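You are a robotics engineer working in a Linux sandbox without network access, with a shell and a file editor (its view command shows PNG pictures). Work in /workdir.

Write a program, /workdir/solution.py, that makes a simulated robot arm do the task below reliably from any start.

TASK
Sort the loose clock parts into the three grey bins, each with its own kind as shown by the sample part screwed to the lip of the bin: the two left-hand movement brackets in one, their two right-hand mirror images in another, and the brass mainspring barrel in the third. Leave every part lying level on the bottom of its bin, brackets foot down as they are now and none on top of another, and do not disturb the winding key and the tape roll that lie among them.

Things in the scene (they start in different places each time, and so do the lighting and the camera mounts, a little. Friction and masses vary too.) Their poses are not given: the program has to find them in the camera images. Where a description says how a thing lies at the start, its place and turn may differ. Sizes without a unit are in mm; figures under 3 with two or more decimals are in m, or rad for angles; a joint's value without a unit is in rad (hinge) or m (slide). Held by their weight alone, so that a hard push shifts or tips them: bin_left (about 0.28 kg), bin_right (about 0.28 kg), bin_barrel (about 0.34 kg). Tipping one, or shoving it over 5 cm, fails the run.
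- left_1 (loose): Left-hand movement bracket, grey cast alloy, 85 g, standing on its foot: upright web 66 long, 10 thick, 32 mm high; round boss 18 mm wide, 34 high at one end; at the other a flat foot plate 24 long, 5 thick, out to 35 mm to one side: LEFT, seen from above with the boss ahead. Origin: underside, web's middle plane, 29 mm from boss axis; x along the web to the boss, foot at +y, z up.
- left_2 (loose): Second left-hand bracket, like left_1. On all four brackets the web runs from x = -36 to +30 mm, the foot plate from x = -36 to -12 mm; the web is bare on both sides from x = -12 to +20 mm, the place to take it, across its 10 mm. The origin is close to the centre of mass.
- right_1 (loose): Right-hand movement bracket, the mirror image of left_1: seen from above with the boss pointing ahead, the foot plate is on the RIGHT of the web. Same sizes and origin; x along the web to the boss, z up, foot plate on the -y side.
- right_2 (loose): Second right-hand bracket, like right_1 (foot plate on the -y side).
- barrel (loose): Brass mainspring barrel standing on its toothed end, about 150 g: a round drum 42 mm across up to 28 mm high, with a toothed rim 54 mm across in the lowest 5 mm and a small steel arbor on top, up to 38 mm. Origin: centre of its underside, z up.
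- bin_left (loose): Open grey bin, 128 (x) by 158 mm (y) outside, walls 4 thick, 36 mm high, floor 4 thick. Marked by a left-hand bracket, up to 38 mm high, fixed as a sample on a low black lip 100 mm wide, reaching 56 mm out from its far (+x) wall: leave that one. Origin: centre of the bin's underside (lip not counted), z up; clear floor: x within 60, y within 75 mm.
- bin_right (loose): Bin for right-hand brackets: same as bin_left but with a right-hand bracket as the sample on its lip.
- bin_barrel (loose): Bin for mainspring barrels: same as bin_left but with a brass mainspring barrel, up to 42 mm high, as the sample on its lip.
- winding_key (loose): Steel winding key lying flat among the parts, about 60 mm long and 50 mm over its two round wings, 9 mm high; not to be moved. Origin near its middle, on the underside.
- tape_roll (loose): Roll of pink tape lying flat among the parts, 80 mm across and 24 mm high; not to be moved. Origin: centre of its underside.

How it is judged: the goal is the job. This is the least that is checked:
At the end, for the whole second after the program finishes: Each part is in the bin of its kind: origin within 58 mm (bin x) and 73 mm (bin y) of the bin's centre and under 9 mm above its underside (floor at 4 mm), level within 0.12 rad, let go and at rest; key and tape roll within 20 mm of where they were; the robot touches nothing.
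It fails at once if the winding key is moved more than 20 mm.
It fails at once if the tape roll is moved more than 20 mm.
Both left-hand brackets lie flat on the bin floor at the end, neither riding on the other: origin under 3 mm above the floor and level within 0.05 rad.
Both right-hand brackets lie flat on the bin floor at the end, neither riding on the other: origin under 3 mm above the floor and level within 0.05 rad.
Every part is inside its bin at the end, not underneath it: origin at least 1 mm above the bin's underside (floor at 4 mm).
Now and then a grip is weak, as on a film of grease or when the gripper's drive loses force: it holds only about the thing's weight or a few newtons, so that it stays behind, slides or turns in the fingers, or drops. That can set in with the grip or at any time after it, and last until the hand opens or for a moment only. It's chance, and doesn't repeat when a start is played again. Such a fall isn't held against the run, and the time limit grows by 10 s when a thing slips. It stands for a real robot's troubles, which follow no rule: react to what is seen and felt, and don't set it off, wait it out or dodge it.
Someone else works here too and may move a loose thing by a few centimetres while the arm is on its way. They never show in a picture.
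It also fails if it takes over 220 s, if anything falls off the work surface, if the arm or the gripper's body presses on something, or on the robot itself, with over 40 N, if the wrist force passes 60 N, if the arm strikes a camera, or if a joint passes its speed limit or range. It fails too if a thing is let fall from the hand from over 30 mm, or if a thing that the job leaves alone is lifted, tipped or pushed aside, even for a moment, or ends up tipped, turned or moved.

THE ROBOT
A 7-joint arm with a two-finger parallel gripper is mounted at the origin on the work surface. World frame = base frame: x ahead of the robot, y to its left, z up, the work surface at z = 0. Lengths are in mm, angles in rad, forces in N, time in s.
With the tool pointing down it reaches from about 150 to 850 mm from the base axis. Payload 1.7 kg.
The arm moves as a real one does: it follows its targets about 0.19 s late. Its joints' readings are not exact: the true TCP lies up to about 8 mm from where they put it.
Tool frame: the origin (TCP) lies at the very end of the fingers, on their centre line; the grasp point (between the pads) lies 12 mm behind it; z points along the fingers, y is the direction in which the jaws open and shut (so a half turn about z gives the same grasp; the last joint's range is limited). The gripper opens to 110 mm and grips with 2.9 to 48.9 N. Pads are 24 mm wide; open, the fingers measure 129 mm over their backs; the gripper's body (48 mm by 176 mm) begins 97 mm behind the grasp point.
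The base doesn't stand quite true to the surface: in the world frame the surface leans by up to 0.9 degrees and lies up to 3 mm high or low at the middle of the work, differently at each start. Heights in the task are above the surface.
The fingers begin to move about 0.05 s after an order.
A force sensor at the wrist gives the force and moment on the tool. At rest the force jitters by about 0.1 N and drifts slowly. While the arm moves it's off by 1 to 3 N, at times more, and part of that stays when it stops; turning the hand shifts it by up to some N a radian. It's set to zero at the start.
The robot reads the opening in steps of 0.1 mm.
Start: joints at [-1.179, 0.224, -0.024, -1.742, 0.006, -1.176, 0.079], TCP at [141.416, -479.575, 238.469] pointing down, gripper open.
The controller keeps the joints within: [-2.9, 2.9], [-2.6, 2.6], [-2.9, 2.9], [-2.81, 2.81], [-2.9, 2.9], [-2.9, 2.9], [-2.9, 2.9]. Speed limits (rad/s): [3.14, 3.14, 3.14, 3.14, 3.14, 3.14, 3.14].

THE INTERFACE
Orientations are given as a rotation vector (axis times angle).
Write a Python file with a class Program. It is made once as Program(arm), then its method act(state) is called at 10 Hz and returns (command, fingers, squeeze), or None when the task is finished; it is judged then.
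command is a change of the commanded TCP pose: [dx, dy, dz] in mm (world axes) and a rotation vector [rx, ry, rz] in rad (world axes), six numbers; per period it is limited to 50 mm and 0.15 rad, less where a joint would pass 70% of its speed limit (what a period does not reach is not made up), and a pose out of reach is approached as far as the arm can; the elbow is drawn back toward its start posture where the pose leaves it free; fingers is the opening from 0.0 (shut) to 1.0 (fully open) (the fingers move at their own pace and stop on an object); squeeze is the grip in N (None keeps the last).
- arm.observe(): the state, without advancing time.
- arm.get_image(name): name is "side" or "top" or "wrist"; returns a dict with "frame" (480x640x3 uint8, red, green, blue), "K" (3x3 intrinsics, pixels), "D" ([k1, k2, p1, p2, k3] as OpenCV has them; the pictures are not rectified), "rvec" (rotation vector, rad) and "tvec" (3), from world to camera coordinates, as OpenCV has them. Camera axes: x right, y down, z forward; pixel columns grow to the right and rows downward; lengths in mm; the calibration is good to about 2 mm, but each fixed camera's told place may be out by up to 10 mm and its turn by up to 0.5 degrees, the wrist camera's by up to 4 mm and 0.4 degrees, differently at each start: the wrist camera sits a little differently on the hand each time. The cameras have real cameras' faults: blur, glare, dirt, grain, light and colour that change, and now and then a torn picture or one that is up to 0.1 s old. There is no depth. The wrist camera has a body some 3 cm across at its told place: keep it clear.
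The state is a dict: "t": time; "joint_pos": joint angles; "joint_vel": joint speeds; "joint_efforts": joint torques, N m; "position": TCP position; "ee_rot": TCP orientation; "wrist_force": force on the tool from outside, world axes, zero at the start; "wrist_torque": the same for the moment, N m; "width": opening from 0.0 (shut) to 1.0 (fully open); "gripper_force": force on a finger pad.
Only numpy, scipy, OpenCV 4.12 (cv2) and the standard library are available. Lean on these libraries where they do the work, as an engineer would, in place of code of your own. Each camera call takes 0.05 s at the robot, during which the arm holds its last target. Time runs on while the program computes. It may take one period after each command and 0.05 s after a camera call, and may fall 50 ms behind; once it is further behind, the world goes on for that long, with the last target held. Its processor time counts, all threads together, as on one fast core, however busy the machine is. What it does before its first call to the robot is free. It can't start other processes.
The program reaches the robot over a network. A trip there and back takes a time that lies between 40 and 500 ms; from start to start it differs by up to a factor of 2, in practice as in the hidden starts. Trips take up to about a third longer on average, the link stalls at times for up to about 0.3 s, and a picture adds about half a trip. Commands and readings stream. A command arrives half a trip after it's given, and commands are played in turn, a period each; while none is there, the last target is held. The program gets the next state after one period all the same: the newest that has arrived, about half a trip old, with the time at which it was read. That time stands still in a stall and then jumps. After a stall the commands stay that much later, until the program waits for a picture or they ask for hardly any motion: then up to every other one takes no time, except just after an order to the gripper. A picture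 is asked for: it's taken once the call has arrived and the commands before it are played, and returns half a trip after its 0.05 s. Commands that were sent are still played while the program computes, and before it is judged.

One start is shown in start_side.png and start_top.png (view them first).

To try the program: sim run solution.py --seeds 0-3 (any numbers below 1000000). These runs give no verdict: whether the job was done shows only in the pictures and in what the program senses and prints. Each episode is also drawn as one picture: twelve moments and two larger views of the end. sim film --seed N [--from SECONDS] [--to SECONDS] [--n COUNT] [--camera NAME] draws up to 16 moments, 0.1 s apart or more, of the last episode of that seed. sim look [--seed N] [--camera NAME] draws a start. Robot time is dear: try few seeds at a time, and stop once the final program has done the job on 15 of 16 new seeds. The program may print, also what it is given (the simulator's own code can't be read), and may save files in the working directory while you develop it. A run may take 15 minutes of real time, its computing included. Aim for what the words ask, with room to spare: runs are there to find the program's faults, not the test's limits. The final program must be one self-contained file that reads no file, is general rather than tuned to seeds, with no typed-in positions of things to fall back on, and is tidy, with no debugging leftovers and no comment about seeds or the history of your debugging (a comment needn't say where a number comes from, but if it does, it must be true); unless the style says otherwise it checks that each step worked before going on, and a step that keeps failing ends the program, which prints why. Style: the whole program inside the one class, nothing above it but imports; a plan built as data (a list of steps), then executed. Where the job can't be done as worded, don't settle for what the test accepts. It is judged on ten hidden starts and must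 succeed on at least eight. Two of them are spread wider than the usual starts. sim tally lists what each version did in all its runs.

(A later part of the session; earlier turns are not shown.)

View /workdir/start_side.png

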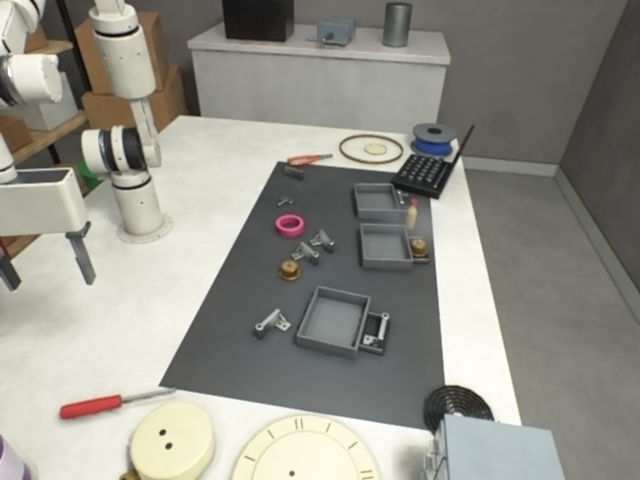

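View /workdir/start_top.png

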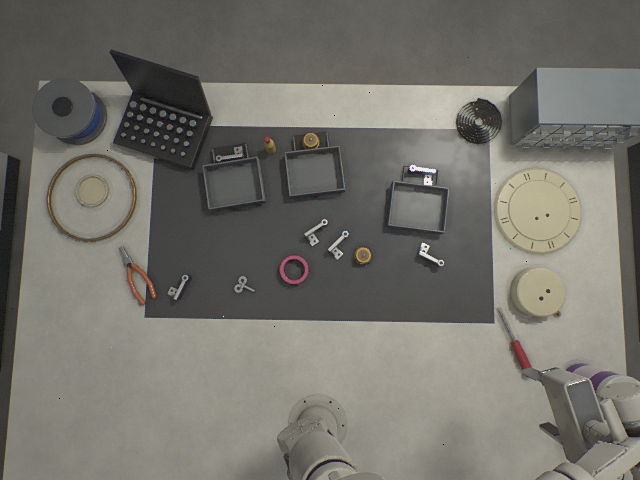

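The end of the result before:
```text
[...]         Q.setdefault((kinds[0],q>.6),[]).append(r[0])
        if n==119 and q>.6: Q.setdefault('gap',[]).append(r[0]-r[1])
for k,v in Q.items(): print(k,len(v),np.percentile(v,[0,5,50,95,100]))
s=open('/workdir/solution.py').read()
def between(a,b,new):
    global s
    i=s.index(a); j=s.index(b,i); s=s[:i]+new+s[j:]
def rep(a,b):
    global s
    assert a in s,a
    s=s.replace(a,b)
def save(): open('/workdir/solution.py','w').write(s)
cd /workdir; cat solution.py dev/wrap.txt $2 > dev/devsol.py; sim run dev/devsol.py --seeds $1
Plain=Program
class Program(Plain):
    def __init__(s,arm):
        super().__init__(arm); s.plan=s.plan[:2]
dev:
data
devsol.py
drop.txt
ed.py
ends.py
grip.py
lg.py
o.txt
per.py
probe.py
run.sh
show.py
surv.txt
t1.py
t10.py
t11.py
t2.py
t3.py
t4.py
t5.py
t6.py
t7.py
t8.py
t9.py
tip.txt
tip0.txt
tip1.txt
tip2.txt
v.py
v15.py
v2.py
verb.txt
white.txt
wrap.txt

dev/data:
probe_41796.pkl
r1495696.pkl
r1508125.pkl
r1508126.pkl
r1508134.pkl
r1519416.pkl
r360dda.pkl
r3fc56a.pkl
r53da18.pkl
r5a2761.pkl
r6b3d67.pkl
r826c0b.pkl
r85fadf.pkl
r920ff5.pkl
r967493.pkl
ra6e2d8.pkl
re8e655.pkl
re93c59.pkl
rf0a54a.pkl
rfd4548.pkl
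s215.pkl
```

```bash
cd /workdir && sed -n 257,500p solution.py
```

```bash
cd /workdir && sed -n 500,735p solution.py; cat dev/wrap.txt
```

```text
        yield from self.glide(hand(roll["after"] + 20, -lean), self.NEAR_SPEED, self.check_held, turn_rate=0.7)
        yield from self.touch_down(pose[2] + roll["after"])
        self.opening = roll["width"] + 22
        yield from self.await_fingers()
        part["lying"] = False
        yield from self.rise()
        yield from self.find()
        if self.part and self.part["lying"]:
            raise self.Setback("the part is still on its side")

    def grasp(self):
        """Takes the part from above, feeling the way wherever a finger might land on something."""
        part = self.part
        grip = self.choose_grip(part)
        goal, self.opening, ground = grip["pose"], grip["opening"], part["pose"][2]
        yield from self.glide([*goal[:2], ground + (60 if part["lying"] else 44), goal[3]], self.NEAR_SPEED)
        if grip["room"] < 4:
            upper, lower = ground + 42, goal[2]
        elif part["lying"]:
            upper, lower = goal[2] + 12, goal[2]
        else:
            top = ground + self.TOPS[part["kind"]]
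            upper, lower = top + 4, top - 3
        yield from self.await_fingers()
        try:
            yield from self.take(np.r_[goal, 0], grip["width"], upper, lower)
        except self.Setback:
            part.setdefault("failed", []).append(grip["way"])
            raise
        self.in_hand = self.relative(self.target, part["pose"])

    def carry(self):
        """Brings the part over a free spot in its bin and measures the bin."""
        goal = self.bins[self.part["kind"]]
        yield from self.lift()
        for height in (self.HOVER, self.HOVER, self.HOVER + 50):
            spot = self.choose_spot()
            yield from self.glide([*spot[:2], self.expected(goal)[2] + height, spot[3]],
                                  self.CARRY_SPEED, self.check_grip)
            view = yield from self.look(self.check_held)
            if self.measure_bin(view, goal):
                return
        self.loose = []
        raise self.Setback("the bin is not where it was last seen")

    def set_down(self):
        """Puts the part on the floor of its bin."""
        spot = self.choose_spot()
        yield from self.glide([*spot[:2], self.target[2], spot[3]], self.NEAR_SPEED, self.check_held)
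        yield from self.put(spot)

    def confirm(self):
        """Looks into the bin: the parts in it must stand on its floor, apart and clear of the walls."""
        part, kind = self.part, self.part["kind"]
        goal = self.bins[kind]
        yield from self.rise()
        self.opening = self.FULL_OPEN
        before, inside = len(self.stowed[kind]), []
        for back in (0, 20, -15):
            yield from self.glide(self.compose(self.expected(goal), np.array([-back, 0, self.HOVER + 10, 0])),
                                  self.CARRY_SPEED)
            view = yield from self.look()
            self.measure_bin(view, goal)
            floor = self.floor_of(kind)
            seen = [self.relative(floor, sight["pose"]) for sight in self.locate(view, kind, floor, 65)]
            inside = max(inside, [pose for pose in seen if self.lies_well(kind, pose, seen)], key=len)
            if len(inside) > before:
                break
        self.stowed[kind] = inside
        if self.is_loose(part["pose"]) and len(inside) <= before:
            raise self.Setback(f"the {kind} part does not lie properly in its bin")
        self.loose = [other for other in self.loose if other is not part and other["kind"] in self.unsorted()]
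        self.part, self.neighbours = None, []

    def report_missing(self):
        """Reached only when the bins hold fewer parts than they should."""
        yield self.hold()
        raise self.Setback(f"parts are missing from their bins: {self.unsorted()}")

    # ------------------------------------------------------------------ handling

    def take(self, goal, width, upper, lower):
        """Goes down, creeping from the upper to the lower height, shuts the fingers and checks their width."""
        yield from self.glide([*goal[:2], upper, *goal[3:]], self.NEAR_SPEED, self.force_guard(12))
        if (yield from self.creep(lower, 5)):
            if self.target[2] > goal[2] + 4:
                raise self.Setback("the fingers ran into something")
            goal = self.target + [0, 0, 1.5, 0, 0]      # they have met the surface a little early
        yield from self.glide(goal, self.NEAR_SPEED)
        yield from self.await_rest()
        self.opening, self.held_width = 0.0, width
        yield from self.await_fingers()
        if abs(self.width() - width) > 3:
            raise self.Setback(f"the fingers shut to {self.width():.1f} mm, not {width} mm")

    def lift(self):
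        """Raises the held part's underside well clear of the bins' rims."""
        height = self.part["pose"][2] + self.CARRY_HEIGHT - self.in_hand[2]
        yield from self.glide([*self.target[:2], height, self.target[3]], 1.5 * self.NEAR_SPEED, self.check_grip)

    def put(self, spot):
        """Sets the held part down with the hand at the spot, and lets go."""
        yield from self.glide(spot + [0, 0, 24, 0], self.NEAR_SPEED, self.check_held)
        yield from self.touch_down(spot[2])
        self.part["pose"] = self.compose(spot, self.in_hand)
        self.in_hand, self.opening = None, self.held_width + 16
        yield from self.await_fingers()

    def touch_down(self, height):
        """Lowers the held part until it is felt to touch: at this height, or earlier if it has slid.

        A weak grip yields without a force to feel, so the search also ends a little below the height.
        """
        if not (yield from self.creep(height + 2.5, 5.5, self.check_held)):
            yield from self.creep(height - 6, 2.5, self.check_held)

    def rise(self):
        """Straight up to hovering height, then the hand upright."""
        height = max(self.target[2], self.surface(self.target) + self.HOVER)
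        yield from self.glide([*self.target[:2], height, *self.target[3:]], 1.5 * self.NEAR_SPEED)
        yield from self.glide(self.target[:4], self.NEAR_SPEED)

    def back_off(self):
        """Frees the hand after a setback; a part still held goes back to where it was taken."""
        if self.opening == 0:
            yield from self.await_rest()
        if self.in_hand is not None and self.width() > 3:
            self.held_width, self.lost_at = self.width(), None
            try:
                yield from self.put_back()
            except self.Setback as setback:
                print(f"{self.state['t']:.1f} s: putting the part back failed: {setback}")
        if self.lost_at is not None:
            pose = self.lost_at[:4] if self.in_hand is None else self.compose(self.lost_at, self.in_hand)
            self.part.update(pose=pose, score=0.0)
        self.in_hand = self.lost_at = None
        if self.opening == 0:
            self.opening = min(self.width() + 14, self.FULL_OPEN)
            yield from self.await_fingers()
        yield from self.rise()
        if not self.loose:
            self.part = None

    def put_back(self):
        spot = self.hand_for(self.part["pose"])
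        spot[3] = self.bearing(spot) + self.wrap(spot[3] - self.bearing(spot))
        if np.linalg.norm(spot[:2] - self.target[:2]) > 3:
            yield from self.rise()
            yield from self.glide([*spot[:2], self.target[2], spot[3]], self.CARRY_SPEED, self.check_held)
        yield from self.put(spot)

    # ------------------------------------------------------------------ what is known of the scene

    @staticmethod
    def thing(kind, pose, lying=False, score=1.0, rough=True):
        """`score` says how well it matched; `rough` marks a pose that comes from the top camera."""
        return {"kind": kind, "pose": pose, "lying": lying, "score": score, "rough": rough}

    @staticmethod
    def shape_name(kind, lying):
        return kind + " lying" if lying else kind

    def unsorted(self):
        """How many parts of each kind are not yet in their bin."""
        return {kind: count - len(self.stowed[kind])
                for kind, count in self.COUNTS.items() if len(self.stowed[kind]) < count}

    def expected(self, thing):
        """Where the wrist camera should find a thing."""
        pose = thing["pose"].copy()
        if thing["rough"]:
            if self.biases:
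                pose[:2] += np.median(self.biases, axis=0)
            pose[2] = self.surface(pose)
        return pose

    def update(self, thing, sight):
        """Takes over a wrist camera sighting, learning the surface and the top camera's offset."""
        pose = sight["pose"]
        if thing["rough"] and not sight["lying"]:
            if np.linalg.norm(pose[:2] - self.expected(thing)[:2]) < 22:
                self.biases.append(pose[:2] - thing["pose"][:2])
            if thing["kind"] == "bin" or thing["kind"] in self.MIRROR and sight["score"] > self.SURE:
                self.levels.append(pose[:3])
        thing.update(sight)

    def surface(self, place):
        """Height of the work surface as the arm reads it: a plane through the measured things."""
        if not self.levels:
            return 0.0
        points = np.array(self.levels)
        rows = np.c_[np.ones(len(points)), points[:, :2] - place[:2]]
        rows = np.vstack([rows, [0, 70, 0], [0, 0, 70]])
        return np.linalg.lstsq(rows, np.r_[points[:, 2], 0, 0], rcond=None)[0][0]

    def floor_of(self, kind):
        return self.expected(self.bins[kind]) + [0, 0, self.FLOOR, 0]

    def support(self, pose):
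        """Height of what a thing at this place stands on: a bin's floor or the surface."""
        for floor in map(self.floor_of, self.bins):
            if np.all(np.abs(self.relative(floor, pose)[:2]) < (60, 75)):
                return floor[2]
        return self.surface(pose)

    def label_bins(self, view, found):
        """Gives each bin the kind of the sample on its lip."""
        if min(score for score, _ in found) < 0.33:
            raise self.Setback("three bins are not in sight")
        scores = []
        for _, pose in found:
            lip = self.compose(pose, np.array([92.0, 0, self.FLOOR, 0]))
            scores.append({kind: self.search(view, kind, lip, (24, 24), 2.0,
                                             np.arange(-np.pi, np.pi, 0.1), 1)[0][0]
                           for kind in self.COUNTS})
        ranked = sorted((sum(s[kind] for s, kind in zip(scores, order)), order)
                        for order in itertools.permutations(self.COUNTS))
        if ranked[-1][0] - ranked[-2][0] < 0.12:
            raise self.Setback("the samples cannot be told apart")
        return {kind: self.thing("bin", pose) for kind, (_, pose) in zip(ranked[-1][1], found)}

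    def measure_bin(self, view, goal, needed=0.5):
        pose = self.expected(goal)
        _, guess = self.search(view, "bin", pose, (60, 60), 2.0, pose[3] + np.arange(-0.45, 0.46, 0.03), 1)[0]
        quality, fitted = self.fit_pose(view, "bin", guess)
        if quality > needed:
            self.update(goal, self.thing("bin", fitted, score=quality, rough=False))
        return quality > needed

    def recognise(self, view, kind, near, radius):
        """The loose part of a kind nearest to a place; fallen ones are tried if none stands there."""
        near = np.r_[near[:2], self.support(near), 0]

        def loose(sights):
            return [sight for sight in sights if self.is_loose(sight["pose"])]

        def distance(sight):
            return np.linalg.norm(sight["pose"][:2] - near[:2])

        sights = loose(self.locate(view, kind, near, radius))
        if not any(sight["score"] > self.SURE and distance(sight) < 45 for sight in sights):
            for lying in (False, True):
                sights += loose(self.locate(view, kind, near, radius, lying, leaning=True))
        best = max(sights, key=lambda sight: sight["score"] - distance(sight) / 250, default=None)
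```

```text
        best = max(sights, key=lambda sight: sight["score"] - distance(sight) / 250, default=None)
        self.neighbours = [sight for sight in sights if sight["score"] > self.SURE
                           and np.linalg.norm(sight["pose"][:2] - best["pose"][:2]) > 15]
        return best

    def is_loose(self, pose):
        """False for the samples and for parts that have been put away."""
        for label in self.bins:
            local = self.relative(self.floor_of(label), pose)
            if 68 < local[0] < 118 and abs(local[1]) < 25:
                return False
            if any(np.linalg.norm(local[:2] - stowed[:2]) < 12 for stowed in self.stowed[label]):
                return False
        return True

    def shortlist(self, kind, found):
        """The top camera's sightings of a kind that are worth a look, best first."""
        def near(one, other):
            return np.linalg.norm(one["pose"][:2] - other["pose"][:2]) < 25

        def plausible(thing):
            pose = self.expected(thing)
            outdone = any(near(thing, other) and other["score"] > thing["score"] for other in found)
            tried = any(near(thing, other) and other["kind"] == kind for other in self.empty_places)
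            by_bin = any(np.all(np.abs(self.relative(self.floor_of(label), pose)[:2]) < (95, 90))
                         for label in self.bins)
            return (self.is_loose(pose) and np.linalg.norm(pose[:2]) < self.REACH
                    and not (outdone or tried or by_bin and thing["score"] < 0.6))

        return sorted((thing for thing in found if thing["kind"] == kind and plausible(thing)),
                      key=lambda thing: -thing["score"])

    def is_at_home(self, part):
        local = self.relative(self.floor_of(part["kind"]), part["pose"])
        return not part["lying"] and self.lies_well(part["kind"], local, self.stowed[part["kind"]])

    def lies_well(self, kind, pose, others):
        """Judges the pose of an upright part, given relative to the bin's floor."""
        points = self.cover(kind, pose)
        apart = all(cKDTree(self.cover(kind, other)).query(points)[0].min() > 2.2
                    for other in others if other is not pose)
        return apart and abs(pose[2]) < 5 and np.all(np.abs(points) < (62, 77))

    def obstacles(self, level=0):
        """Points covering all that stands higher than a level, except the part being handled."""
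        things = [*self.bins.values(), *self.bystanders, *self.neighbours,
                  *(part for part in self.loose if part is not self.part)]
        points = [self.cover(self.shape_name(thing["kind"], thing["lying"]), self.expected(thing))
                  for thing in things if self.HEIGHTS.get(thing["kind"], np.inf) > level]
        points += [self.cover(kind, self.compose(self.floor_of(kind), pose))
                   for kind, poses in self.stowed.items() for pose in poses]
        return cKDTree(np.vstack(points))

    def choose_grip(self, part):
        """The hand pose and opening that leave the fingers most room."""
        pose, options = self.expected(part), []
        grips = self.GRIPS[self.shape_name(part["kind"], part["lying"])]
        obstacles = {height: self.obstacles(height - 6) for height in {grip[2] for grip in grips}}
        for way in grips:
            *offset, width, reluctance = way
            hand, tree = self.compose(pose, np.array(offset, float)), obstacles[way[2]]
            for yaw, margin in itertools.product(self.yaws_in_range(hand[3], hand), (26, 18, 12, 7)):
                turned, opening = np.r_[hand[:3], yaw], width + margin
                room, inner = (tree.query(self.placed_points(points, turned))[0].min() for points in
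                               (self.finger_points(opening), self.patch(-12, 12, -opening / 2, opening / 2)))
                merit = (min(room, 16) + 3 * min(room, margin / 2) - 2 * abs(yaw - self.target[3]) - reluctance
                         - 50 * (inner < 2) - 20 * part.get("failed", []).count(way))
                options.append({"pose": turned, "opening": opening, "width": width, "room": room,
                                "way": way, "merit": merit})
        return max(options, key=lambda option: option["merit"])

    def choose_spot(self):
        """The hand pose that sets the held part down in its bin with room around it."""
        kind = self.part["kind"]
        floor, obstacles, options = self.floor_of(kind), self.obstacles(), []
        points = np.vstack([self.cover(kind, self.in_hand), self.finger_points(self.held_width + 16)])
        middle = np.r_[(points.min(axis=0) + points.max(axis=0)) / 2, self.in_hand[2], 0]
        wanted = 0 if kind == "barrel" else 35
        for x, y, yaw in itertools.product(range(-30, 31, 10), range(-45, 46, 5), (0, -np.pi / 2)):
            turn = yaw * np.sign(floor[3] - self.bearing(floor))
            spot = self.compose(self.compose(floor, np.array([x, y, 0, turn])), -middle)
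            room = obstacles.query(self.placed_points(points, spot))[0].min()
            detour = np.linalg.norm(spot[:2] - self.target[:2])
            options.append((min(room, 10) - 0.05 * (abs(x) + abs(abs(y) - wanted)) + yaw - 0.002 * detour, spot))
        return max(options, key=lambda option: option[0])[1]

    def hand_for(self, pose):
        """The hand pose that brings the held part to a pose."""
        return self.compose(pose, self.relative(self.in_hand, np.zeros(4)))

    # ------------------------------------------------------------------ motion

    @staticmethod
    def orientation(target):
        """Tool pointing down, turned by the yaw and tilted about the jaws' axis."""
        return Rotation.from_euler("ZYX", [target[3], target[4], np.pi])

    def measured(self):
        yaw, tilt, _ = Rotation.from_rotvec(self.state["ee_rot"]).as_euler("ZYX")
        return np.r_[self.state["position"], yaw, tilt]

    def width(self):
        return self.state["width"] * self.FULL_OPEN

    @staticmethod
    def hold():
        return np.zeros(6)

    def glide(self, goal, speed, watch=None, turn_rate=1.2):
        """Moves the target along a straight line, starting and stopping smoothly."""
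        start, goal = self.target, np.r_[goal, 0.0][:5]
        distance, turn = np.linalg.norm((goal - start)[:3]), np.abs((goal - start)[3:]).max()
        if distance < 0.1 and turn < 0.001:
            return
        duration = max(np.pi / 2 * max(distance / speed, turn / turn_rate), np.sqrt(distance / 250), 0.2)
        for phase in np.linspace(0, np.pi, int(np.ceil(10 * duration)) + 1)[1:]:
            if watch:
                watch()
            last, self.target = self.target, start + (goal - start) * (1 - np.cos(phase)) / 2
            spin = self.orientation(self.target) * self.orientation(last).inv()
            yield np.r_[(self.target - last)[:3], spin.as_rotvec()]

    def creep(self, height, lead, watch=None):
        """Lowers the hand to a height; returns True if it stopped on something first.

        The target stays within `lead` of where the arm was last seen, which bounds the contact
        force however late the readings are.
        """
        yield from self.await_rest(watch)
        free = self.state["wrist_force"][2]
        deadline = self.state["t"] + 3 + 2 * (self.target[2] - height) / lead
        while self.state["wrist_force"][2] - free < 3.5:
            seen = self.state["position"][2]
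            if seen < height + 1:
                return False
            if self.state["t"] > deadline:
                raise self.Setback("the arm does not go down")
            step = np.array([0, 0, np.clip(max(height, seen - lead) - self.target[2], -2.5, 0), 0, 0])
            self.target = self.target + step
            yield np.r_[step, 0]
            if watch:
                watch()
        yield from self.glide([*self.target[:2], self.state["position"][2], *self.target[3:]], self.NEAR_SPEED)
        return True

    def settle(self, watch=None):
        """Waits for the arm to reach its target, making up once for motion that was cut short."""
        for _ in range(2):
            deadline = self.state["t"] + 2.5
            while self.state["t"] < deadline:
                error = self.measured() - self.target
                error[3] = self.wrap(error[3])
                if np.linalg.norm(error[:3]) < 2 and np.abs(error[3:]).max() < 0.012:
                    return
                if watch:
                    watch()
                yield self.hold()
            goal, self.target = self.target, self.target + error
            yield from self.glide(goal, self.NEAR_SPEED, watch)
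        raise self.Setback("the arm does not reach its target")

    def await_rest(self, watch=None):
        """Waits until the arm has come to rest at its target, or short of it against something."""
        deadline, last = self.state["t"] + 1.8, self.state
        while self.state["t"] < deadline:
            yield self.hold()
            if watch:
                watch()
            if self.state["t"] > last["t"]:
                moved = np.linalg.norm(self.state["position"] - last["position"])
                if moved < 0.25 and np.linalg.norm(self.state["position"] - self.target[:3]) < 1.2:
                    return
                last = self.state

    def await_fingers(self):
        """Waits until the fingers are at the ordered opening or, when shutting, have stopped on something."""
        start, last, deadline = self.width(), self.state, self.state["t"] + 3
        while abs(self.width() - self.opening) > 1.5 and self.state["t"] < deadline:
            yield self.hold()
            if self.state["t"] > last["t"] + 0.08:
                stopped = abs(self.state["width"] - last["width"]) * self.FULL_OPEN < 0.3
                if self.opening == 0 and stopped and self.width() < start - 2:
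                    return
                last = self.state

    def force_guard(self, limit):
        """A watch for `glide` that objects when the wrist force changes by more than the limit."""
        rest = np.array(self.state["wrist_force"])

        def watch():
            if np.linalg.norm(self.state["wrist_force"] - rest) > limit:
                raise self.Setback("the fingers ran into something")
        return watch

    def check_held(self):
        if self.width() < self.held_width - 4:
            self.lost_at = self.measured()
            raise self.Setback("the part slipped out of the fingers")

    def check_grip(self):
        """While the part's old place is near, a grip that feels weak is worth taking anew, once."""
        self.check_held()
        near = np.linalg.norm(self.target[:2] - self.part["pose"][:2]) < 60
        if near and 0 < self.state["gripper_force"] < self.SQUEEZE / 3 and not self.part.get("retaken"):
            self.part["retaken"] = True
            raise self.Setback(f"the grip is only {self.state['gripper_force']:.1f} N")

    # ------------------------------------------------------------------ vision

    def look(self, watch=None):
        """A wrist picture taken at rest, with the fingers masked out."""
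        yield from self.settle(watch)
        if self.opening > 0:
            yield from self.await_fingers()
        view = self.make_view(self.arm.get_image("wrist"), self.camera_shift)
        yield self.hold()
        hand = Rotation.from_rotvec(self.state["ee_rot"])
        for side in (-1, 1):
            across = side * (self.width() / 2 + np.array([-1.5, 14]))
            corners = hand.apply(list(itertools.product((-14, 14), across, (-100, 1))))
            outline = cv2.convexHull(self.project(view, corners + self.state["position"]).astype(np.int32))
            cv2.fillConvexPoly(view["clear"], outline, 0)
        return view

    @staticmethod
    def make_view(shot, shift=0.0):
        K = np.array(shot["K"], float)
        R = Rotation.from_rotvec(np.ravel(shot["rvec"])).as_matrix()
        rgb = cv2.undistort(shot["frame"], K, np.array(shot["D"], float)).astype(np.float32)
        r, g, b = cv2.split(cv2.GaussianBlur(rgb, (0, 0), 0.7))
        clear = np.zeros(r.shape, np.uint8)
        clear[5:-5, 5:-5] = 1
        t = np.ravel(shot["tvec"]) + shift
        return {"P": K @ np.c_[R, t], "R": R, "eye": -R.T @ t, "clear": clear,
                "grey": (r + g + b) / 3, "brass": 0.63 * (r + g) - 0.87 * b, "pink": r - g}


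Base = Program
import pickle, time, os
np.set_printoptions(precision=2, suppress=True, linewidth=200)
class Spy:
    def __init__(s, arm, p): s.arm=arm; s.p=p
    def get_image(s, n):
        im=s.arm.get_image(n); s.p.ims.append((n,im,dict(s.p.state),s.p.stepname,s.p.target.copy())); return im
class Program(Base):
    VERBOSE=False
    def __init__(s, arm):
        s.ims=[]; s.log=[]; s.lines=[]; s.stepname=''; s.tag=None
        super().__init__(Spy(arm,s))
        for st in s.plan: st['do']=s.wrapstep(st['do'])
    def say(s,*a):
        l=f"{s.state['t']:.1f} "+' '.join(str(x) for x in a); s.lines.append(l)
        if s.VERBOSE: print(l)
    def wrapstep(s,f):
        def g():
            s.stepname=f.__name__; s.say('STEP',f.__name__,s.part and s.part['kind'],'w=%.1f'%s.width(),s.target)
            try: yield from f()
            except s.Setback as e:
                s.say('SETBACK',e); raise
        g.__name__=f.__name__; return g
    def fit_pose(s,view,name,guess,leaning=False):
        r=super().fit_pose(view,name,guess,leaning)
        if r[0]>.45: s.say('   fit',len(s.ims)-1,name,'lean' if leaning else '',round(r[0],2),r[1])
        return r
    def label_bins(s,view,found):
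        s.say('binscores',np.array([f[0] for f in found])); return super().label_bins(view,found)
    def update(s,th,sight):
        d=sight['pose']-s.expected(th)
        if np.linalg.norm(d[:2])>14 and s.biases: print(f"{s.state['t']:.1f} moved?",th['kind'],th['rough'],d)
        super().update(th,sight)
    def dump(s):
        pickle.dump(dict(log=s.log,ims=s.ims,lines=s.lines,shift=s.camera_shift,bins=s.bins),open(f'/workdir/dev/data/{s.tag}.pkl','wb'))
    def act(s,st):
        if s.tag is None: s.tag='r'+os.urandom(3).hex(); print('tag',s.tag)
        try: r=super().act(st)
        except Exception: s.dump(); raise
        s.log.append((dict(st),s.target.copy(),s.opening,30,s.stepname))
        if r is None: print({k:np.array(v).round(1).tolist() for k,v in s.stowed.items()})
        if r is None or len(s.log)%50==0: s.dump()
        return r
```

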